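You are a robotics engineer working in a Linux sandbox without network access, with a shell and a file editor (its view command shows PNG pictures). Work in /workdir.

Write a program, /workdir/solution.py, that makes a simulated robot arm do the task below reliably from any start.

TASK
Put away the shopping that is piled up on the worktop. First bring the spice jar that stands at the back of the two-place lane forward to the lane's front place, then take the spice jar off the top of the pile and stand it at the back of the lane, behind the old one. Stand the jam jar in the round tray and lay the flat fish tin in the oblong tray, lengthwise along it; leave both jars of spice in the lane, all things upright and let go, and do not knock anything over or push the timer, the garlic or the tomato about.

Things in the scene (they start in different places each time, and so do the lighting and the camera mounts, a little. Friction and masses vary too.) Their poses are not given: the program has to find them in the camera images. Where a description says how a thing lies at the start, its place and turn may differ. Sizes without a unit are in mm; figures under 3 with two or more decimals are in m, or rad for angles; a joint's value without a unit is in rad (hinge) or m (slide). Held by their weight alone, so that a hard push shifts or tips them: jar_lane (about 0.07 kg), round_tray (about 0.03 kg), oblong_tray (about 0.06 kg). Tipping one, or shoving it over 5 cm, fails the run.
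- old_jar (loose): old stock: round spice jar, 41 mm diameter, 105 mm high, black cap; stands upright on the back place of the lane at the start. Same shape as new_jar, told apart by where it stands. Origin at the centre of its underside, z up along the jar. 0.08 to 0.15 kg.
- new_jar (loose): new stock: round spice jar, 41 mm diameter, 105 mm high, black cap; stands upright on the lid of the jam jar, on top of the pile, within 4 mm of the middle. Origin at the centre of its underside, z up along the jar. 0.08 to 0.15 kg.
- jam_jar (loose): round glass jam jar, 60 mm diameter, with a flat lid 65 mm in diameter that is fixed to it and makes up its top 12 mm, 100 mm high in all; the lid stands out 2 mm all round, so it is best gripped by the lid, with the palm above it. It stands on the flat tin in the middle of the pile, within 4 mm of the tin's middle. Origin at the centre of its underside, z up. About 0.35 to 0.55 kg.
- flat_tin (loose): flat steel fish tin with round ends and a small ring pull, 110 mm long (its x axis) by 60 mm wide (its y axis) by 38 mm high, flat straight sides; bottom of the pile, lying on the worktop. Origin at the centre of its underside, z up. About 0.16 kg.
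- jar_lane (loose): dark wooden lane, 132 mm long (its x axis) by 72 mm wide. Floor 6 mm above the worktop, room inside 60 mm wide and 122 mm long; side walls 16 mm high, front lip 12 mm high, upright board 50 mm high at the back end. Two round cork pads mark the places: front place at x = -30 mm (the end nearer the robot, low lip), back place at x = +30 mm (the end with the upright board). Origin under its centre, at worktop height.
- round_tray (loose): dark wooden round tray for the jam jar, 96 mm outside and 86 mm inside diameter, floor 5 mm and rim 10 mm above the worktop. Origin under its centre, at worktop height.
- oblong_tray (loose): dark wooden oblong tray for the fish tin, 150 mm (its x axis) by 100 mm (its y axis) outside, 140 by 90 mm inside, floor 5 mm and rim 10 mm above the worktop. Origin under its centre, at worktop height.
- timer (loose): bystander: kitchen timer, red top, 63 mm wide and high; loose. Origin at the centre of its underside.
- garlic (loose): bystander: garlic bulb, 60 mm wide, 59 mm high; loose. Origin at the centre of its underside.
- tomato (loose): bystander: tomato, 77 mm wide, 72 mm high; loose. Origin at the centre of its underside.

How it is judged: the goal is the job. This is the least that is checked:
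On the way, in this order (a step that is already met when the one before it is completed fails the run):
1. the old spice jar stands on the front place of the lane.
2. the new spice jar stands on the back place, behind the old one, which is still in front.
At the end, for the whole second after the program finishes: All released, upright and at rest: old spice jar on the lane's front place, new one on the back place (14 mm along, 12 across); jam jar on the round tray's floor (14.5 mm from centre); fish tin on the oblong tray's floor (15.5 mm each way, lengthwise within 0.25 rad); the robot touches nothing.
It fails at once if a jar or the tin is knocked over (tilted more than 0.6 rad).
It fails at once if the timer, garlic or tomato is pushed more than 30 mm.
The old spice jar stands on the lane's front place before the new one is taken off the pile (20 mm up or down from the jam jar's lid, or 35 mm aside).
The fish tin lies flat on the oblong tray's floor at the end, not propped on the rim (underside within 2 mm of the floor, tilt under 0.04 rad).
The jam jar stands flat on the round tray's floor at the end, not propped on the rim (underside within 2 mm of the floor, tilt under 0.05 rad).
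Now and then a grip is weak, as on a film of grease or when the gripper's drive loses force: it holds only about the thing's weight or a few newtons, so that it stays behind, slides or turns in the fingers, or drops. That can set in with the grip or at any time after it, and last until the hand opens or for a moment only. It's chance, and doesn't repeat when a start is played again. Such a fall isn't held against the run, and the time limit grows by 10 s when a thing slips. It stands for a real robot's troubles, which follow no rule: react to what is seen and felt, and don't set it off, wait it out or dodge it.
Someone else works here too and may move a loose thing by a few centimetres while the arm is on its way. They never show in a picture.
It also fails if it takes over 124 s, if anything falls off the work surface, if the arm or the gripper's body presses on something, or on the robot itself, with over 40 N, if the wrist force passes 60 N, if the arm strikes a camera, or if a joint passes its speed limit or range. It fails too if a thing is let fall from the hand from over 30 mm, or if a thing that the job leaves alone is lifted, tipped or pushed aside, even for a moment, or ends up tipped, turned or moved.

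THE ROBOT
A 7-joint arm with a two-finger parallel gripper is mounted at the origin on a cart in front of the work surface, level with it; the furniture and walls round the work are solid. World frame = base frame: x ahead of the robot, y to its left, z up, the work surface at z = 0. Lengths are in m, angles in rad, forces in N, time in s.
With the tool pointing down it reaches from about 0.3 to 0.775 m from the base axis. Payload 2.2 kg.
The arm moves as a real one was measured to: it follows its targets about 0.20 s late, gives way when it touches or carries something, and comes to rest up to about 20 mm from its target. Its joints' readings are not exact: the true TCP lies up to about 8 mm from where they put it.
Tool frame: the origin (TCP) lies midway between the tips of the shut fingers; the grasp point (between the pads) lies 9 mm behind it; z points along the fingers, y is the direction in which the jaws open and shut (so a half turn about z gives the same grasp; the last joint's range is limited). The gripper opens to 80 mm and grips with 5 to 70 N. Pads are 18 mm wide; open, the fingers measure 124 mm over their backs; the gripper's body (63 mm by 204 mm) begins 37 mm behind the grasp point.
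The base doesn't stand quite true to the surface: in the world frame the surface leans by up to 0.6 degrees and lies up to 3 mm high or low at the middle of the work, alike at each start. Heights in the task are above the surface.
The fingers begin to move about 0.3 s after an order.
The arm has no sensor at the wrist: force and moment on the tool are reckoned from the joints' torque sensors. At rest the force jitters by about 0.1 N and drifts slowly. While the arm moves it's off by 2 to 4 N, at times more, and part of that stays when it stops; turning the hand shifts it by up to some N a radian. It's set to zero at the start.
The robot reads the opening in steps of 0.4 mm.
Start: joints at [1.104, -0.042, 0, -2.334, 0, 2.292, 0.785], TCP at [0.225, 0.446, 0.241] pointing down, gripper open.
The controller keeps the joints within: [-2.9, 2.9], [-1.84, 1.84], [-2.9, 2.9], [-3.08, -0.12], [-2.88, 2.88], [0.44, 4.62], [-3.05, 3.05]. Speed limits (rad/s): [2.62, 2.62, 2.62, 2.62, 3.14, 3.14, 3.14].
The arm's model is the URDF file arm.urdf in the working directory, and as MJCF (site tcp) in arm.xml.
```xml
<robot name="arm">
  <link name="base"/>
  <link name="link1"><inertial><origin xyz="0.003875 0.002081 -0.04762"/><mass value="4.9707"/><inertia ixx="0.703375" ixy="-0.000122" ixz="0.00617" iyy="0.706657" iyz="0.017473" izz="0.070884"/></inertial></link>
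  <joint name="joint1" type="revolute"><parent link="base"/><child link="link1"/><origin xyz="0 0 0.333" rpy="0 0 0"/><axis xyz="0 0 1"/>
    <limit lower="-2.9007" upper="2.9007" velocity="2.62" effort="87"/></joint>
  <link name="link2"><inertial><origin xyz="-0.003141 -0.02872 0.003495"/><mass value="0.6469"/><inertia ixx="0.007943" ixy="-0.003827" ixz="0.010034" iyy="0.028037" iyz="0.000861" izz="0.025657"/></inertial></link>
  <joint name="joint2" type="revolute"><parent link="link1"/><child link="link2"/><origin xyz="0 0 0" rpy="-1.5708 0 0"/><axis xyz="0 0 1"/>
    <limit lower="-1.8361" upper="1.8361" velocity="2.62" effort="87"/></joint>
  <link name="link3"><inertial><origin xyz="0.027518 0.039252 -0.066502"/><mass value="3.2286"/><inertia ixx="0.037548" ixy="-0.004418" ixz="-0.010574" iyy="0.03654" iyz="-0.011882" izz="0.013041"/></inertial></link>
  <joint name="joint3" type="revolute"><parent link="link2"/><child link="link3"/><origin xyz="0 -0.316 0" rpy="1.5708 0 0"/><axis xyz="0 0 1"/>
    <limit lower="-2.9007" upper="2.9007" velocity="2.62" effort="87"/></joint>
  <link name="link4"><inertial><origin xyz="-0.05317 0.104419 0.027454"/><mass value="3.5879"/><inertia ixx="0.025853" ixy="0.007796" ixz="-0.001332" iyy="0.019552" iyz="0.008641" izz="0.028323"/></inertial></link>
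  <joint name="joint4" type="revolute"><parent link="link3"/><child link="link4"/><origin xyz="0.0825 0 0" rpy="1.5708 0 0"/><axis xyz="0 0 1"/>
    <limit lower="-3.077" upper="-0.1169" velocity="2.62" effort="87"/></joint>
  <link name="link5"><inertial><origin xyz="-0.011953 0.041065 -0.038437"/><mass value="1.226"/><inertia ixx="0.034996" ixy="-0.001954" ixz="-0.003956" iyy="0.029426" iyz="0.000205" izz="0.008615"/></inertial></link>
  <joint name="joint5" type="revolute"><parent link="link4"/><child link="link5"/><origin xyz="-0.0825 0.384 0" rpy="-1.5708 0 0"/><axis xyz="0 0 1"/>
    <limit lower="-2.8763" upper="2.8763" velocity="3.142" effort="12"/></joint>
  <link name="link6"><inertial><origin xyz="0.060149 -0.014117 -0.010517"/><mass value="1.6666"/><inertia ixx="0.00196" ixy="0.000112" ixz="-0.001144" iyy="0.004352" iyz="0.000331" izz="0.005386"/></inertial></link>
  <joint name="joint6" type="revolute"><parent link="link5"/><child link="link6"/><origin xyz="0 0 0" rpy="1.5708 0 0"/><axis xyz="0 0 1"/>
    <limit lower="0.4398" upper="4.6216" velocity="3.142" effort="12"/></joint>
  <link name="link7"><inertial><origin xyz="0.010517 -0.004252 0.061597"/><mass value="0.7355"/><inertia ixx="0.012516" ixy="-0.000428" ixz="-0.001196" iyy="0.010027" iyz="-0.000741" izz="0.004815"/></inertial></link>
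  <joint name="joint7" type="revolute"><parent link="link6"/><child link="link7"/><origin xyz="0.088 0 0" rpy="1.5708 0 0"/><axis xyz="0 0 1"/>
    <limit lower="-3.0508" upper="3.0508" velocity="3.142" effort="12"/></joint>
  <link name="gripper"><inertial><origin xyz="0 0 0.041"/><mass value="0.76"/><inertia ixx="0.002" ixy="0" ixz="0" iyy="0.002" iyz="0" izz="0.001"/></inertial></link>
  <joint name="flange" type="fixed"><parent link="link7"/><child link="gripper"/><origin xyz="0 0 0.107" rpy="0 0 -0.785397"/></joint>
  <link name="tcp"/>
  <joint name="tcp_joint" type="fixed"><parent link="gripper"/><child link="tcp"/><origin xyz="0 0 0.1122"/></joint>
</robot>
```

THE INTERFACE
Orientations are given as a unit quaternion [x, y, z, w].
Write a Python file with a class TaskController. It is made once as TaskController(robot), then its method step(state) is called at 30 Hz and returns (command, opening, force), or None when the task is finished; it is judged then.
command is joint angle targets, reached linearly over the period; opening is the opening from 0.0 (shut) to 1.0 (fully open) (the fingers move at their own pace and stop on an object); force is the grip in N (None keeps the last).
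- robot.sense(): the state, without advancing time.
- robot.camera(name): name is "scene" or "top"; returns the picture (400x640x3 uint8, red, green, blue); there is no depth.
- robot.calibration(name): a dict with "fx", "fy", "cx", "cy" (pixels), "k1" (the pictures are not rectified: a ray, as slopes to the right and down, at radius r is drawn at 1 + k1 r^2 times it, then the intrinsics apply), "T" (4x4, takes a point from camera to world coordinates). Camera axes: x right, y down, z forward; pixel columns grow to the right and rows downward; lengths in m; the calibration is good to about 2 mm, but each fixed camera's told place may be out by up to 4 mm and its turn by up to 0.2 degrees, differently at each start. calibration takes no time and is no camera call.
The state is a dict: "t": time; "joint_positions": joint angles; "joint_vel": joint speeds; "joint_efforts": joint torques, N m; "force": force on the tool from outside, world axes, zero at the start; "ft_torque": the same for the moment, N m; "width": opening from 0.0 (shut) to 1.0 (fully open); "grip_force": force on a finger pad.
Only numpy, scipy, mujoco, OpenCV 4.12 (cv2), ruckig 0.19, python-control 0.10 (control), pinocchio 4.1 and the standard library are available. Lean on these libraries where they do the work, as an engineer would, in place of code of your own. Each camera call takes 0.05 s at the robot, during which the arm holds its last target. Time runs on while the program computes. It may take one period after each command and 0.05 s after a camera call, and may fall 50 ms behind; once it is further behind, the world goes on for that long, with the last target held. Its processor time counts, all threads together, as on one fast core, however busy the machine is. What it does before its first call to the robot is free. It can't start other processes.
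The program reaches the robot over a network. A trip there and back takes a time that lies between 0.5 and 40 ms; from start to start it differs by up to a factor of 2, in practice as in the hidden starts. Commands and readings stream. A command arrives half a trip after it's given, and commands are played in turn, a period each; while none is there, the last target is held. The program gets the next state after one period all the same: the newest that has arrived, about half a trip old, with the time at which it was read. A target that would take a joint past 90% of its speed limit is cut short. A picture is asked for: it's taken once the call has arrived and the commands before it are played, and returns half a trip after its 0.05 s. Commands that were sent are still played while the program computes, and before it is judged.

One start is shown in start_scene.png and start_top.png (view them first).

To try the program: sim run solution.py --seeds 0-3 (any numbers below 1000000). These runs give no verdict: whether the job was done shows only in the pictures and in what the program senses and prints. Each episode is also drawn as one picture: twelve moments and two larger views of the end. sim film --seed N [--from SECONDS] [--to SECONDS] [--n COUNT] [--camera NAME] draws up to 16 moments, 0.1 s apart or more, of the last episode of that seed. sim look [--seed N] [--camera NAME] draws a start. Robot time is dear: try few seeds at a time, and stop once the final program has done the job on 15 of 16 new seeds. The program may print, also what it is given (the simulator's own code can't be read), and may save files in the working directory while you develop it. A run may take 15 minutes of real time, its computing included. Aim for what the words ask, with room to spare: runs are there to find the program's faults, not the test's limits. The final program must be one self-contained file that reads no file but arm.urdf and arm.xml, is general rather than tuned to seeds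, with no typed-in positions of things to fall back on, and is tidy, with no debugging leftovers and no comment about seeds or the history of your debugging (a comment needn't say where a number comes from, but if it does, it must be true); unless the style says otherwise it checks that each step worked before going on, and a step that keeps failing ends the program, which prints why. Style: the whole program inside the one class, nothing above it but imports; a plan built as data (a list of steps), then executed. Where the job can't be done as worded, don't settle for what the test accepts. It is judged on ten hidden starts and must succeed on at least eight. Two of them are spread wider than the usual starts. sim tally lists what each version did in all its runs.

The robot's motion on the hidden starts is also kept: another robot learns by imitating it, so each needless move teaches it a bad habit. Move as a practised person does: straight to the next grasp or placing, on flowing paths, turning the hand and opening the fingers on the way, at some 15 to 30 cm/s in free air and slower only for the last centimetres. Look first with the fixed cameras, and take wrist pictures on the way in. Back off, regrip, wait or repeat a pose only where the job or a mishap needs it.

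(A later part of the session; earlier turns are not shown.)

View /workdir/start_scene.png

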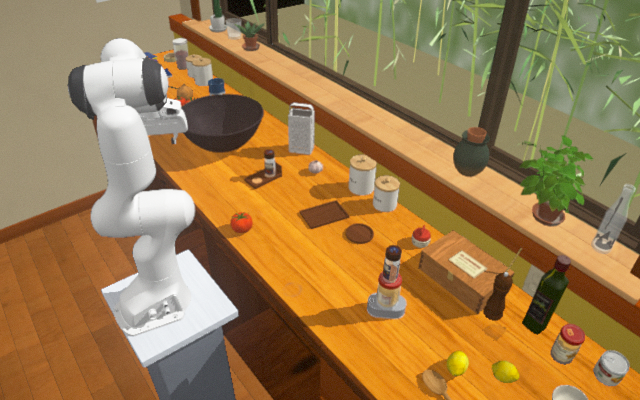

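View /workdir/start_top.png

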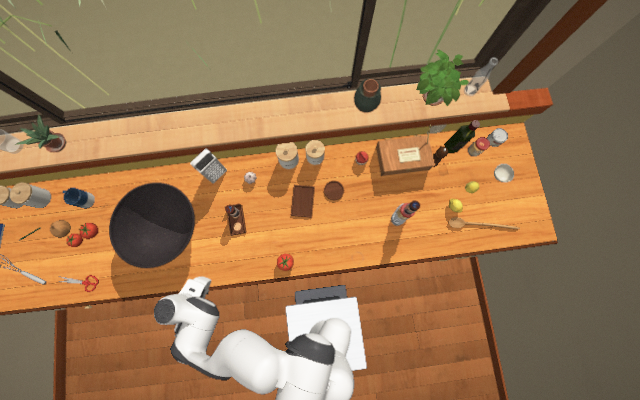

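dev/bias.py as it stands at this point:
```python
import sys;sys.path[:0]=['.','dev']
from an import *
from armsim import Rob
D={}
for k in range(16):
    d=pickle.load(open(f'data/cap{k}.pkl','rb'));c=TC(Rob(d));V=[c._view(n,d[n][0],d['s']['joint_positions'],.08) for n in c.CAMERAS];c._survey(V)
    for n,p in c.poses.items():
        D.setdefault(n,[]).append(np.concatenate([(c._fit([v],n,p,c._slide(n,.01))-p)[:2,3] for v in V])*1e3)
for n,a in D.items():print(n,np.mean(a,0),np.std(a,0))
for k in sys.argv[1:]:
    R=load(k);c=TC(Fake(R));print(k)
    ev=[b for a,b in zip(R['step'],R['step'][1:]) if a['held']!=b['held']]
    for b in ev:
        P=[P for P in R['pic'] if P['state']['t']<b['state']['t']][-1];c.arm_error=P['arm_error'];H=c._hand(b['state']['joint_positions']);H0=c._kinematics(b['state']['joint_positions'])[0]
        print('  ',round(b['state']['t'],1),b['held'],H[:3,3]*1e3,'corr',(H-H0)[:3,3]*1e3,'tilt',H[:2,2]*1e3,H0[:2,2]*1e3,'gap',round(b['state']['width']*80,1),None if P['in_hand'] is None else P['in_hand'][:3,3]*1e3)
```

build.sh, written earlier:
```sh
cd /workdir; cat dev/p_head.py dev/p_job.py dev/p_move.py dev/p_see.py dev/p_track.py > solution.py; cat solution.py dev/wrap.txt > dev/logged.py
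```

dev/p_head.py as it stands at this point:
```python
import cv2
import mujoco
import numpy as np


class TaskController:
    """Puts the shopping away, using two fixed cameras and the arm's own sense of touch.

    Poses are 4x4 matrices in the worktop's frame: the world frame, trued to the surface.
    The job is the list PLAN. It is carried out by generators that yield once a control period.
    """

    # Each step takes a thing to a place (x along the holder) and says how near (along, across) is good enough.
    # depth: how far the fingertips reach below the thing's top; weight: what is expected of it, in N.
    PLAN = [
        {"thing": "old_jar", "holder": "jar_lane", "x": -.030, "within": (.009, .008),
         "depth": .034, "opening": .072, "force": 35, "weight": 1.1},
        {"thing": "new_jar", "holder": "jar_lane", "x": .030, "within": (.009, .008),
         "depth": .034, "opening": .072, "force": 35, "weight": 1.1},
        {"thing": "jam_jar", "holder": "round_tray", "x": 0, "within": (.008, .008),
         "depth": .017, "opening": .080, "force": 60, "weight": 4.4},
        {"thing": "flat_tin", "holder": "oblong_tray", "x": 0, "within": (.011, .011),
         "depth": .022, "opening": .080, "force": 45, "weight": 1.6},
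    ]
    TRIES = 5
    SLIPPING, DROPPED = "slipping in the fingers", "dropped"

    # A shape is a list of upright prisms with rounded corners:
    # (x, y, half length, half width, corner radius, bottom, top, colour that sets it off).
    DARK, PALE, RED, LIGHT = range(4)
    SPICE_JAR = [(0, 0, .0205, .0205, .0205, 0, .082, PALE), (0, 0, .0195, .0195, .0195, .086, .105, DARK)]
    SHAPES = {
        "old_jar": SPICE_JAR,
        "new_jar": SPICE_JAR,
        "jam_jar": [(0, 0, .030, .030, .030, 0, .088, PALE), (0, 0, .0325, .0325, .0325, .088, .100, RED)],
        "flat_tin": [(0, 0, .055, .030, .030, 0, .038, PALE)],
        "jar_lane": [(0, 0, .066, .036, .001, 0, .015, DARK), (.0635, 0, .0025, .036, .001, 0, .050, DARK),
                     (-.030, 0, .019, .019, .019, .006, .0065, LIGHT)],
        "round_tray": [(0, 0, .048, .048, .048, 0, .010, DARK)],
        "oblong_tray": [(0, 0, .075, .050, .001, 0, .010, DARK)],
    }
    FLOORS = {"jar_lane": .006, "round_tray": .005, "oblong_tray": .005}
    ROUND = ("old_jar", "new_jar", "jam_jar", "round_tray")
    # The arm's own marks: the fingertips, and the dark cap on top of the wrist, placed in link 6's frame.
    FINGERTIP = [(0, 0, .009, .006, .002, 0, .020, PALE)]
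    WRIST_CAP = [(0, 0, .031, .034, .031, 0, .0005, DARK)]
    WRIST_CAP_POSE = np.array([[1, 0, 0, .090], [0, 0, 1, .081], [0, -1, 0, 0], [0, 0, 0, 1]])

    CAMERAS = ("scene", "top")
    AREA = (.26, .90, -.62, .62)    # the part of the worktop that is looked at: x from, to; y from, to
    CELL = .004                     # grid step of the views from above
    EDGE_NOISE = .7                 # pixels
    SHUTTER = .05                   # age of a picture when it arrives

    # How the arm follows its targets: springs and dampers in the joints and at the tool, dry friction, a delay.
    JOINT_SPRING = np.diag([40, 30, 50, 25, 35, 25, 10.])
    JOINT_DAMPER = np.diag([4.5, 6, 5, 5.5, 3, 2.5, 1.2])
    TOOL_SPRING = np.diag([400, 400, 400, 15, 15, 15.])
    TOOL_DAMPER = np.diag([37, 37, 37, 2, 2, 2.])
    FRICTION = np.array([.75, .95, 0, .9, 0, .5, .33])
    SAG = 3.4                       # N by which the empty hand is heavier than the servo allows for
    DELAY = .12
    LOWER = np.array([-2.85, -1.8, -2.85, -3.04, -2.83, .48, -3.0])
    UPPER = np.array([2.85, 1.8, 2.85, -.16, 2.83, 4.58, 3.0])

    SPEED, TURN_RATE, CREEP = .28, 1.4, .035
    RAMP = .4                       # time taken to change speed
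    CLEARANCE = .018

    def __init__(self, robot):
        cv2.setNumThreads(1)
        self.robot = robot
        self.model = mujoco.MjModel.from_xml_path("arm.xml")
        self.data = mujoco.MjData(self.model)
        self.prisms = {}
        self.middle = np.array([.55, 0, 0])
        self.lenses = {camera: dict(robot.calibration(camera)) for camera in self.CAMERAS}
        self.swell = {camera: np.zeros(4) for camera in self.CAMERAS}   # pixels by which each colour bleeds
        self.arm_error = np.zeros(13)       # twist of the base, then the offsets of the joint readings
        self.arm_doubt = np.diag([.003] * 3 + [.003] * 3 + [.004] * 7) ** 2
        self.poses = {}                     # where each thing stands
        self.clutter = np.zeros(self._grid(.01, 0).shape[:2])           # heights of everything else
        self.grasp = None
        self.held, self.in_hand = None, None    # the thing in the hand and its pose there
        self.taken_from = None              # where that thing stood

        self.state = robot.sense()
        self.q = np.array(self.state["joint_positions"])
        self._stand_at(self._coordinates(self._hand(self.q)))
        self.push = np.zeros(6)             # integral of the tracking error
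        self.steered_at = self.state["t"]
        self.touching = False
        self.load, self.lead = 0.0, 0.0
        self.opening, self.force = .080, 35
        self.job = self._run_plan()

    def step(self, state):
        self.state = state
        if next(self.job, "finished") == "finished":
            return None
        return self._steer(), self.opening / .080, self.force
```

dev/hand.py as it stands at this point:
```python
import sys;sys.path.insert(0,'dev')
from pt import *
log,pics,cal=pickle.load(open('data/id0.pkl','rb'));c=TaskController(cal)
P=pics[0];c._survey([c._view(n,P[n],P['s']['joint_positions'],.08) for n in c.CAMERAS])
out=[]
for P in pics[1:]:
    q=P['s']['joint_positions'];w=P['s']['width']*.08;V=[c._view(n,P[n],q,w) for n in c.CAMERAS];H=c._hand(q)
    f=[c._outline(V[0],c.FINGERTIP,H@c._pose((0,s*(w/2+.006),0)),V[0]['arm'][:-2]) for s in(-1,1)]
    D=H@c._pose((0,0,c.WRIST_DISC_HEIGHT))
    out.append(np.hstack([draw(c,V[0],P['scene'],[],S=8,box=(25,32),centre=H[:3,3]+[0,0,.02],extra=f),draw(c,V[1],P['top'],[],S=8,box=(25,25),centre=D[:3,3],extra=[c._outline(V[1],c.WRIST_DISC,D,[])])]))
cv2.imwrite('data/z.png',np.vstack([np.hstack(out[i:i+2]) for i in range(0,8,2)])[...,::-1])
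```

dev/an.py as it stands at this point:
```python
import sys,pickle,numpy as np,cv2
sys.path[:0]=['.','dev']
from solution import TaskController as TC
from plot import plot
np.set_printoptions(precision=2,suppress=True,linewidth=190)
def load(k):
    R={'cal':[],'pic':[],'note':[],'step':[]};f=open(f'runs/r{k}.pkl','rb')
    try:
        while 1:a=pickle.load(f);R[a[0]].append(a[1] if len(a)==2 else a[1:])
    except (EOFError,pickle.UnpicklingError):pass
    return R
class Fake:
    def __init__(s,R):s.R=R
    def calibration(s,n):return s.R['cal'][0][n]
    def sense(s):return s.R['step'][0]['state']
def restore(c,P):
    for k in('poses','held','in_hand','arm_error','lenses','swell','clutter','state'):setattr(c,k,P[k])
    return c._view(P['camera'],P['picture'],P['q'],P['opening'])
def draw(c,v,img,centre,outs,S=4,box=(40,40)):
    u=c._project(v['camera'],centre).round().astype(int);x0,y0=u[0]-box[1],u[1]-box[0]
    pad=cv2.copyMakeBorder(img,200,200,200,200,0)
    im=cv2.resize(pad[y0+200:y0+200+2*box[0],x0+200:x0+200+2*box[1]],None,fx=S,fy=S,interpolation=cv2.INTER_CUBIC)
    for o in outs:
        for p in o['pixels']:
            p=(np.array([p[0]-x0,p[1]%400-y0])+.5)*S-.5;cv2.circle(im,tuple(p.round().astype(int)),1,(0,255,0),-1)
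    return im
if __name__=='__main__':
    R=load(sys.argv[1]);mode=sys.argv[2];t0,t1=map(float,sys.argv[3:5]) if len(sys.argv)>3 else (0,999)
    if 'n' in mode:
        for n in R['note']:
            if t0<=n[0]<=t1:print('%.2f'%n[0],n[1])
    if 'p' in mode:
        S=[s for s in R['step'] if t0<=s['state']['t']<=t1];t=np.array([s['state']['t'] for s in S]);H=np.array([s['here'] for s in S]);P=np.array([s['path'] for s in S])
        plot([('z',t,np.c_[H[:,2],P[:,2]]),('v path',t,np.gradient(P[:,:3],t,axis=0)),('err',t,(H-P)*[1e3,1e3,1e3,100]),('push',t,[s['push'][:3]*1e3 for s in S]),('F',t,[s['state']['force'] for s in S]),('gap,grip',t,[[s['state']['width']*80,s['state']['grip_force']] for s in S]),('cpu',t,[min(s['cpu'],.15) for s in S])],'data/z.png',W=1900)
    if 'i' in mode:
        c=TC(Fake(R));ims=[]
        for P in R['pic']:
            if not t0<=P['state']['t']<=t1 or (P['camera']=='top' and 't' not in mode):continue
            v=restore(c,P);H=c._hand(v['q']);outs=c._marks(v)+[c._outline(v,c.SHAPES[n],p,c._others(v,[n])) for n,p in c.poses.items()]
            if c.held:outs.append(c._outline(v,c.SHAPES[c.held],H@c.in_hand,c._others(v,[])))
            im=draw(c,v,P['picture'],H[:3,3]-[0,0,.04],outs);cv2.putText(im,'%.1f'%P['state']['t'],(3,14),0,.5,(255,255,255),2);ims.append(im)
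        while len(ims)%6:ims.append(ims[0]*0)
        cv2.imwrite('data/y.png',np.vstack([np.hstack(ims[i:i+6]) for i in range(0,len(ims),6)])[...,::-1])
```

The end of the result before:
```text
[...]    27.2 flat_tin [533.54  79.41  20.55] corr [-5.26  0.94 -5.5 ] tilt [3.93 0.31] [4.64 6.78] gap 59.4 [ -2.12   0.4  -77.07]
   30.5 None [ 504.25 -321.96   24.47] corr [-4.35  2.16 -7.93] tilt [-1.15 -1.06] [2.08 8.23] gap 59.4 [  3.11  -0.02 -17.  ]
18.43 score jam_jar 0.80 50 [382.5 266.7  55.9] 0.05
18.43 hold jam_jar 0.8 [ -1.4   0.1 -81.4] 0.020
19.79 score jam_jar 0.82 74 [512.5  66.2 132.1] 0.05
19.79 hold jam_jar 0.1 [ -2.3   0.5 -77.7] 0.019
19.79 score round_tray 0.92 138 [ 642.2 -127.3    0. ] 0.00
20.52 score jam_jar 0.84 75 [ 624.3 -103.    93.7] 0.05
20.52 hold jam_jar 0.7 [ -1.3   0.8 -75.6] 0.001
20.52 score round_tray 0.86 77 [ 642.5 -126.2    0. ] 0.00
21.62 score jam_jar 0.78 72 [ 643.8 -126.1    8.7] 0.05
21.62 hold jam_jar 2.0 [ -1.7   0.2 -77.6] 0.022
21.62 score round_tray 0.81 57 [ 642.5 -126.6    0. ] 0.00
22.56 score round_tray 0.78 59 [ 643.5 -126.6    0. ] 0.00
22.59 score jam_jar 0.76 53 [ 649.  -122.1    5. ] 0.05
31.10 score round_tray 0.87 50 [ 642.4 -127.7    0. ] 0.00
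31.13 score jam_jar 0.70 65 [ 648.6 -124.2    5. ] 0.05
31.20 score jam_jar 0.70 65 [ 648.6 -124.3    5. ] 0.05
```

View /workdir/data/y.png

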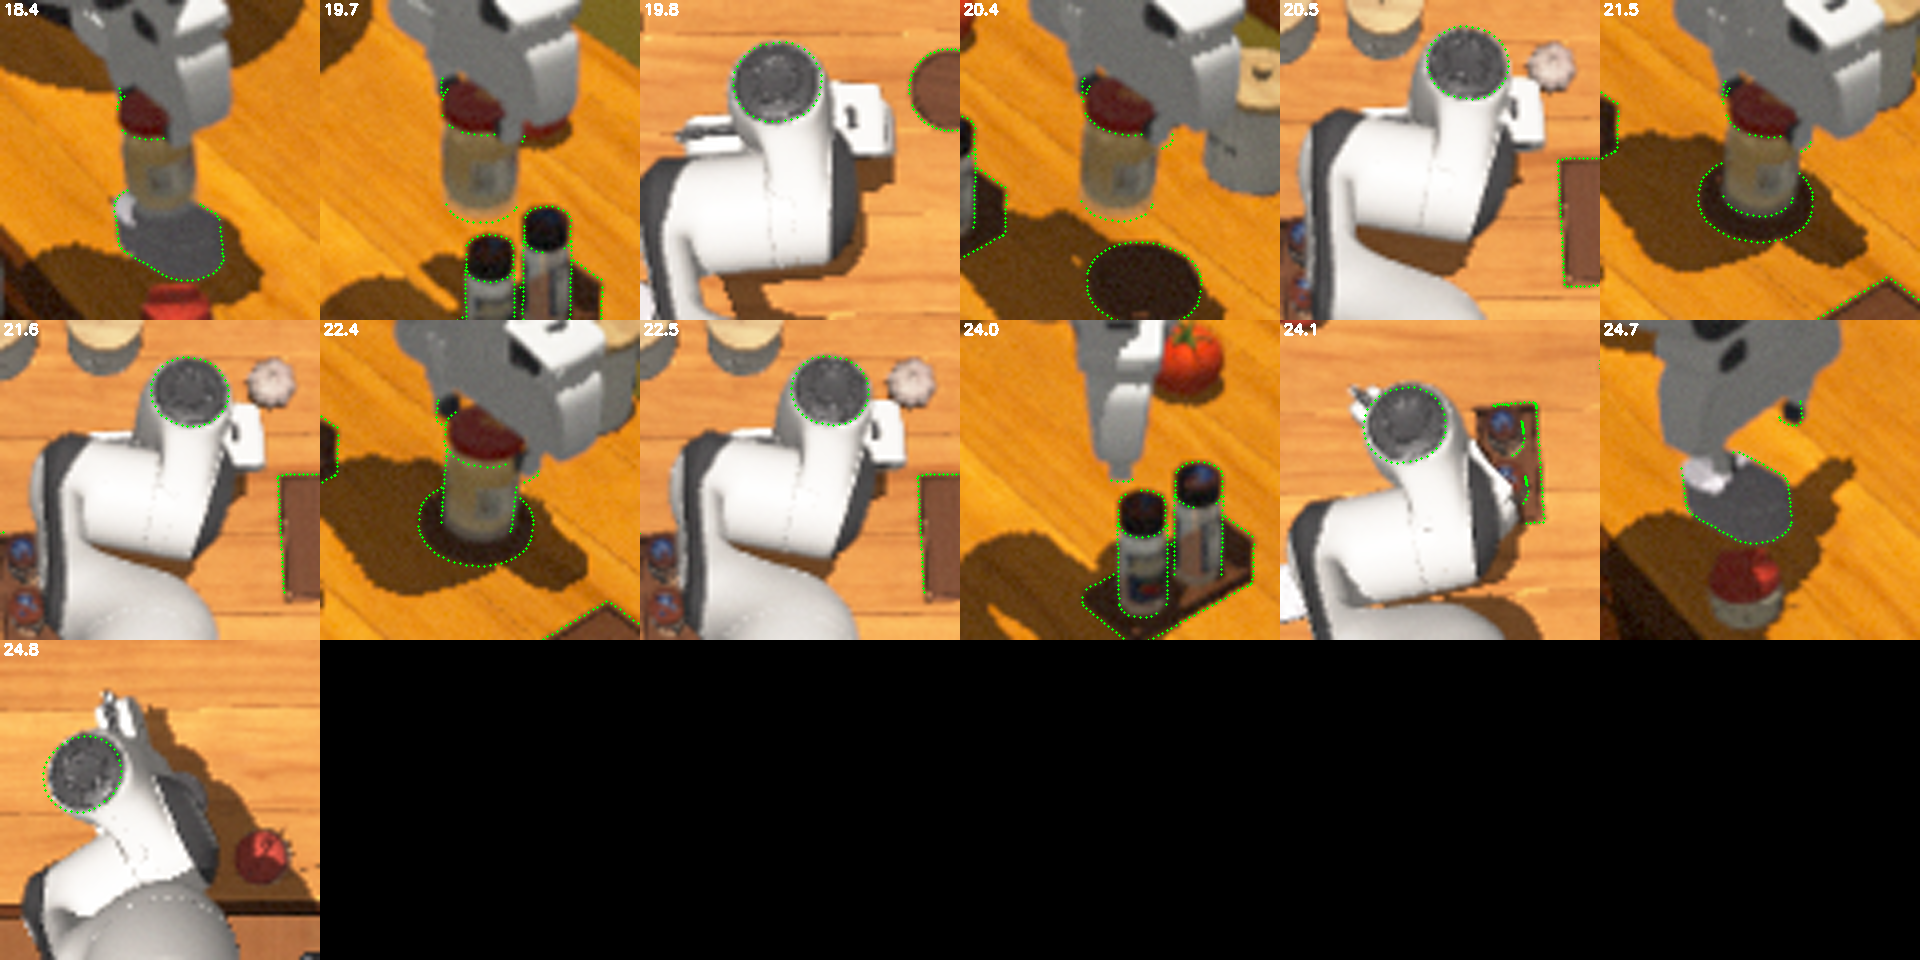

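```bash
cd /workdir; python - <<'E'
exec(open('dev/ed.py').read()) if False else None
open('dev/ed.py','w').write('''def sub(f,a,b):
    s=open(f).read();assert s.count(a)==1,(f,a,s.count(a));open(f,'w').write(s.replace(a,b))
def cut(f,a,b,new):
    s=open(f).read();i=s.index(a);j=s.index(b,i) if b else len(s);open(f,'w').write(s[:i]+new+s[j:])
J,S,T,H,M='dev/p_job.py','dev/p_see.py','dev/p_track.py','dev/p_head.py','dev/p_move.py'
''')
exec(open('dev/ed.py').read())
sub(H,"(0, 0, .0195, .0195, .0195, .086, .105, DARK)","(0, 0, .020, .020, .020, .0855, .1045, DARK)")
sub(H,"(0, 0, .030, .030, .030, 0, .088, PALE), (0, 0, .0325, .0325, .0325, .088, .100, RED)","(0, 0, .0305, .0305, .0305, 0, .088, PALE), (0, 0, .0325, .0325, .0325, .0895, .1005, RED)")
E
sh dev/build.sh; OMP_NUM_THREADS=1 python dev/bias.py
cat > dev/calib2.py <<'E'
import sys;sys.path[:0]=['.','dev']
from an import *
import copy
ids=sys.argv[1:]
runs=[load(k) for k in ids]
log,pics,cal=pickle.load(open('data/id0.pkl','rb'))
R=dict(cal=[cal],step=[dict(state=pics[0]['s'],held=None)],pic=[None,None]);c=TC(Fake(R));P=pics[0];c._survey([c._view(n,P[n],P['s']['joint_positions'],.08) for n in c.CAMERAS])
for P in [pics[1]]+pics[1:]:
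    for n in c.CAMERAS:R['pic'].append(dict(camera=n,picture=P[n],opening=P['s']['width']*.08,state=P['s'],poses=c.poses,held=None,in_hand=None,arm_error=c.arm_error,lenses=c.lenses,swell=c.swell,clutter=c.clutter))
runs.append(R);ids.append('id')
names='capx capy capz shutter capswell halfx yin yout zin zout bodyx bodyy bodyz bodyoff'.split()
G0=np.array([0,0,0,0,0,.009,0,.015,0,.002,.018,.1,.046,0]);G=G0.copy();g_=len(G)
C=[TC(Fake(R)) for R in runs];E0=[R['pic'][2]['arm_error'].copy() for R in runs];E=copy.deepcopy(E0)
for i,R in enumerate(runs):E[i]=E0[i]+.5*(R['pic'][-1]['arm_error']-E0[i])
n=g_+13*len(runs)
sd=np.r_[[.01,.01,.02,.03,1,.002,.002,.003,.001,.003,.01,.01,.01,.003],np.tile([.003]*6+[.004]*7,len(runs))]
BODY=int(__import__('os').environ.get('BODY',1))
for it,reach in enumerate((2.5,2.5,2,1.5,1,1)):
    x=np.r_[G-G0,np.concatenate([e-e0 for e,e0 in zip(E,E0)])];N=np.diag(sd**-2);g=-x*sd**-2;rep=[];ims=[]
    ym=(G[6]+G[7])/2
    F=[(0,(G[6]+ym)/2,G[5],(ym-G[6])/2,.001,G[8],.02,1),(0,(G[7]+ym)/2,G[5],(G[7]-ym)/2,.002,G[9],.02,1)]
    B=[(0,G[13],G[10],G[11],.012,G[12],.07,1)]
    for i,(R,c) in enumerate(zip(runs,C)):
        sl=slice(g_+13*i,g_+13+13*i)
        St=R['step'];ev=[b for a,b in zip(St,St[1:]) if a['held']!=b['held']];holds=[]
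        for a,b in zip(ev[::2],ev[1::2]):
            nm=a['held'];ta,tb=a['state']['t'],b['state']['t']
            if tb-ta<2 or min(s['state']['grip_force'] for s in St if ta<=s['state']['t']<=tb)<25:continue
            before=[P for P in R['pic'][2:] if P['state']['t']<ta][-1]['poses'][nm];c.arm_error=E[i];out=[]
            later=[P for P in R['pic'][2:] if P['state']['t']>tb and nm in P['poses']];after=later[min(7,len(later)-1)]['poses'][nm]
            for s,p in((a,before),(b,after)):
                q=s['state']['joint_positions'];H=c._hand(q);Jc=c._kinematics(q)[1];l=np.linalg.solve(H,p)[:3,3];r=np.zeros((3,n));pts=np.tile(p[:3,3],(3,1))
                r[:,sl]=np.c_[c._twist_rows(pts,H[:3,:3].T,c.middle),c._twist_rows(pts,H[:3,:3].T,H[:3,3])@Jc];out.append((l,r))
            (la,ra),(lb,rb)=out;holds.append((ta,tb,la))
            r=np.array([rb[0]-ra[0],rb[1],rb[2]-ra[2]]);m=np.array([lb[0]-la[0],lb[1],lb[2]-la[2]]);w=np.array([.002,.001,.0007])**-2
            if len(later)<5:w[:2]=0
            N+=r.T*w@r;g+=r.T@(w*m)
            if it==5:print(ids[i],nm,la*1e3,lb*1e3,len(later))
        for P in R['pic'][2:]:
            rate=P['state']['joint_vel'];P=dict(P,arm_error=E[i],q=P['state']['joint_positions']-(TC.SHUTTER+G[3])*rate);v=restore(c,P);H=c._hand(v['q']);Jc=c._kinematics(v['q'])[1].copy();c._hand(v['q'])
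            if v['camera']=='top':
                D=c._base()@c._link(6)@c.WRIST_CAP_POSE@c._pose(G[:3]);outs=[(c._outline(v,c.WRIST_CAP,D,[]),'cap',D)]
            else:
                oth=c._others(v,[]);na=len(v['arm']);o2=oth[:na-2]+oth[na:];outs=[]
                for yaw in(0,np.pi):
                    D=H@c._pose((0,0,0),yaw)@c._pose((0,v['opening']/2,0));outs.append((c._outline(v,F,D,o2),'fin',D))
                if BODY:
                    o=c._outline(v,B,H,oth[:na-4]+oth[na-2:]);keep=(o['points']-H[:3,3])@H[:3,2]<G[12]+1e-4;outs.append(({k:a[keep] for k,a in o.items()},'body',H))
                for ta,tb,la in holds:
                    if ta<P['state']['t']<tb and c.held:D=H@c._pose((la[0],0,la[2]));outs.append((c._outline(v,c.SHAPES[c.held],D,c._others(v,[c.held])),c.held,D))
                if it==5 and (i in(2,len(runs)-1)):ims.append(draw(c,v,P['picture'],H[:3,3],[o[0] for o in outs],S=5,box=(32,32)))
            for o,kind,D in outs:
                m,w=c._edges(v,o,reach);r=np.zeros((len(m),n));S=o['slopes'];j=c._twist_rows(o['points'],S,H[:3,3])@Jc;L=(o['points']-D[:3,3])@D[:3,:3];SL=S@D[:3,:3]
                if kind=='cap':j[:,6]=0;r[:,:3]=SL;r[:,4]=1;m=m-G[4]
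                else:m=m-c.swell['scene'][o['colour']]
                if kind=='fin':
                    inn=L[:,1]<ym;r[:,5]=np.sign(L[:,0])*SL[:,0];r[:,6]=SL[:,1]*inn;r[:,7]=SL[:,1]*~inn;r[:,8]=SL[:,2]*inn;r[:,9]=SL[:,2]*~inn
                if kind=='body':r[:,10]=np.sign(L[:,0])*SL[:,0];r[:,11]=np.sign(L[:,1])*SL[:,1];r[:,12]=SL[:,2];r[:,13]=SL[:,1];w=w*.3
                r[:,3]=-j@rate;r[:,sl]=np.c_[c._twist_rows(o['points'],S,c.middle),j]
                if kind in('cap','fin','body'):N+=r.T*w@r;g+=r.T@(w*m)
                rep.append((kind,np.linalg.solve(S.T*w@S+np.eye(3)/.01**2,S.T@(w*m))*1e3,w.sum()))
    d=np.linalg.solve(N,g);G+=d[:g_]
    for i in range(len(runs)):E[i]=E[i]+d[g_+13*i:g_+13+13*i]
print({k:(round(a*1e3,1),round(b*1e3,1)) for k,a,b in zip(names,G.tolist(),np.sqrt(np.diag(np.linalg.inv(N))).tolist())})
for cam in sorted({r[0] for r in rep}):
    a=np.array([r[1] for r in rep if r[0]==cam and r[2]>3]);print(cam,len(a),a.mean(0),a.std(0),np.abs(a).max(0),np.mean([r[2] for r in rep if r[0]==cam]))
for e,e0 in zip(E,E0):print((e-e0)*1e3)
while len(ims)%6:ims.append(ims[0]*0)
cv2.imwrite('data/y.png',np.vstack([np.hstack(ims[i:i+6]) for i in range(0,len(ims),6)])[...,::-1])
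E
BODY=0 OMP_NUM_THREADS=1 python dev/calib2.py 0 cd02 e393 2b7a 55cb | tail -13;  OMP_NUM_THREADS=1 python dev/calib2.py 0 cd02 e393 2b7a 55cb
```

View /workdir/data/y.png

```text
jam_jar [ 0.16  0.3   0.01 -0.22] [0.23 0.36 0.28 0.35]
new_jar [-0.35 -0.64  0.03  0.57] [0.31 0.49 0.27 0.24]
flat_tin [ 0.01  0.22  0.12 -0.86] [0.2  0.3  0.49 0.7 ]
oblong_tray [ 0.05 -0.04 -0.13  0.13] [0.22 0.21 0.28 0.23]
jar_lane [ 0.21  0.23 -0.25 -0.03] [0.2  0.45 0.24 0.22]
old_jar [-0.35 -0.33  1.43 -0.13] [0.38 0.38 1.29 1.42]
round_tray [ 0.1   0.02 -0.06  0.03] [0.27 0.24 0.3  0.21]
{'capx': (1.4, 0.5), 'capy': (-2.8, 0.3), 'capz': (-13.7, 1.1), 'shutter': (5.4, 0.3), 'capswell': (-147.8, 12.0), 'halfx': (9.2, 0.2), 'yin': (5.8, 0.2), 'yout': (15.9, 0.2), 'zin': (1.7, 0.8), 'zout': (1.6, 0.8), 'bodyx': (18.0, 10.0), 'bodyy': (100.0, 10.0), 'bodyz': (46.0, 10.0), 'bodyoff': (0.0, 3.0)}
cap 119 [ 0.43 -0.19 -0.75] [1.03 0.76 3.64] [3.76 2.74 9.85] 83.73073829433332
fin 145 [0.04 0.33 0.32] [0.89 0.84 0.99] [2.65 2.57 3.53] 6.643316524063666
flat_tin 11 [ 0.98  1.34 -0.25] [1.5  2.13 1.7 ] [3.63 4.17 3.12] 64.17889989603185
jam_jar 19 [-0.61  0.8   0.13] [1.62 2.17 2.28] [3.48 5.56 5.56] 72.05195875657438
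new_jar 15 [ 2.31  2.09 -1.56] [2.07 2.67 1.86] [5.81 6.82 5.71] 51.58268240846045
old_jar 11 [ 0.57  1.71 -1.  ] [0.71 1.18 1.11] [1.9  3.9  2.63] 58.38516099481713
[ 1.5   2.97  3.01  2.62 -0.43 -0.61  1.68  0.05  1.8  -4.46  7.65 -2.77  0.35]
[ 1.02  2.8   2.89  5.25 -2.26 -1.64 -0.03  3.62  6.52 -1.25  2.67 -5.32  4.31]
[-0.08 -1.94  2.63 -0.51 -0.13  1.88  1.38  2.66  4.   -2.18  6.31 -6.42  4.4 ]
[-2.74  0.03  4.57  0.03 -2.83  0.54  0.79  5.9   3.24 -4.02  5.65 -3.68  3.4 ]
[-1.2   0.57 -0.29  1.71  1.3  -0.32 -0.25 -0.95  4.76 -2.26  8.86  0.18  2.24]
[ 0.25  1.73  2.16  1.22  0.55 -0.26  1.19 -2.39  2.47 -3.99  8.56 -8.33  0.87]
0 old_jar [  3.97  -2.93 -70.67] [  3.5   -1.63 -70.56] 40
0 new_jar [ -6.12  -2.11 -69.16] [ -2.14  -1.57 -69.83] 26
0 jam_jar [ -0.12  -0.72 -83.42] [ -1.38   3.19 -83.56] 15
0 flat_tin [ -0.31  -0.12 -25.49] [  0.73  -0.8  -24.93] 2
cd02 old_jar [  0.94  -5.36 -73.99] [  0.13  -1.98 -73.68] 48
cd02 new_jar [  3.51  -2.06 -75.04] [  3.59  -2.86 -77.09] 37
cd02 jam_jar [  3.88  -3.05 -86.64] [  0.19   3.91 -88.06] 19
cd02 jam_jar [  2.03  -5.33 -89.62] [  1.42   1.15 -89.62] 15
cd02 flat_tin [ -1.4   -2.35 -25.83] [ -1.23  -1.15 -26.36] 2
e393 old_jar [  4.26  -3.04 -73.19] [  3.83  -2.27 -73.03] 39
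e393 new_jar [  5.6   -0.35 -72.94] [  5.42  -2.54 -74.66] 28
e393 jam_jar [  3.04  -1.67 -83.45] [  2.66   2.67 -85.02] 15
2b7a old_jar [  3.68   0.65 -69.87] [  2.79  -2.11 -69.59] 29
2b7a new_jar [  1.49  -2.57 -72.06] [  3.1   -3.34 -72.73] 20
2b7a jam_jar [  3.04  -2.18 -86.21] [  2.2    3.26 -87.4 ] 11
2b7a flat_tin [  6.29   0.82 -27.31] [  3.53  -1.58 -27.92] 2
55cb old_jar [  0.84  -5.59 -70.32] [  1.31  -0.57 -70.32] 36
55cb new_jar [ -2.3    0.28 -67.79] [ -0.92  -0.96 -68.65] 29
55cb jam_jar [ -4.29  -0.95 -81.31] [ -1.57   0.87 -81.21] 22
{'capx': (1.0, 0.5), 'capy': (-2.9, 0.3), 'capz': (-13.2, 1.1), 'shutter': (5.3, 0.3), 'capswell': (-149.3, 11.9), 'halfx': (9.3, 0.2), 'yin': (5.8, 0.2), 'yout': (15.9, 0.2), 'zin': (1.6, 0.8), 'zout': (1.5, 0.8), 'bodyx': (18.7, 0.3), 'bodyy': (97.2, 0.8), 'bodyz': (48.7, 0.9), 'bodyoff': (-0.8, 0.8)}
body 120 [ 0.06 -0.11 -0.05] [0.74 0.72 0.57] [2.76 2.47 1.77] 7.339956493249406
cap 119 [ 0.43 -0.18 -0.8 ] [1.02 0.76 3.63] [3.71 2.66 9.98] 83.56833559578867
fin 146 [0.04 0.31 0.31] [0.91 0.84 1.02] [2.62 2.77 3.66] 6.652953789091727
flat_tin 11 [ 0.93  1.35 -0.3 ] [1.51 2.17 1.64] [3.52 4.19 2.88] 63.97862516459777
jam_jar 19 [-0.64  0.74  0.08] [1.55 2.11 2.21] [3.59 4.91 5.16] 72.78023087536734
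new_jar 15 [ 2.33  2.09 -1.66] [2.1  2.72 1.89] [5.87 6.93 5.93] 51.51071879598997
old_jar 11 [ 0.6   1.71 -1.07] [0.7  1.17 1.1 ] [1.88 3.83 2.68] 58.62478998229821
[ 1.69  2.88  3.15  2.24 -0.42 -0.55  1.65  0.35  1.95 -4.22  7.95 -2.94 -1.05]
[ 1.23  2.75  2.88  4.97 -2.38 -1.52  0.14  3.89  6.46 -0.92  3.01 -6.13  5.23]
[ 0.37 -1.94  2.42 -0.79 -0.84  1.83  1.35  2.93  4.17 -1.78  7.05 -7.5   5.47]
[-2.77  0.06  4.31  0.15 -2.64  0.63  0.99  5.92  3.1  -3.2   5.28 -4.78  2.87]
[-0.98  0.27  0.07  1.05  1.16 -0.14 -0.34 -0.97  5.3  -2.56  9.49 -0.82  2.57]
[ 0.34  1.42  2.15  0.18  0.68  0.09  1.49 -2.34  2.26 -3.38 10.14 -8.27  1.71]
```

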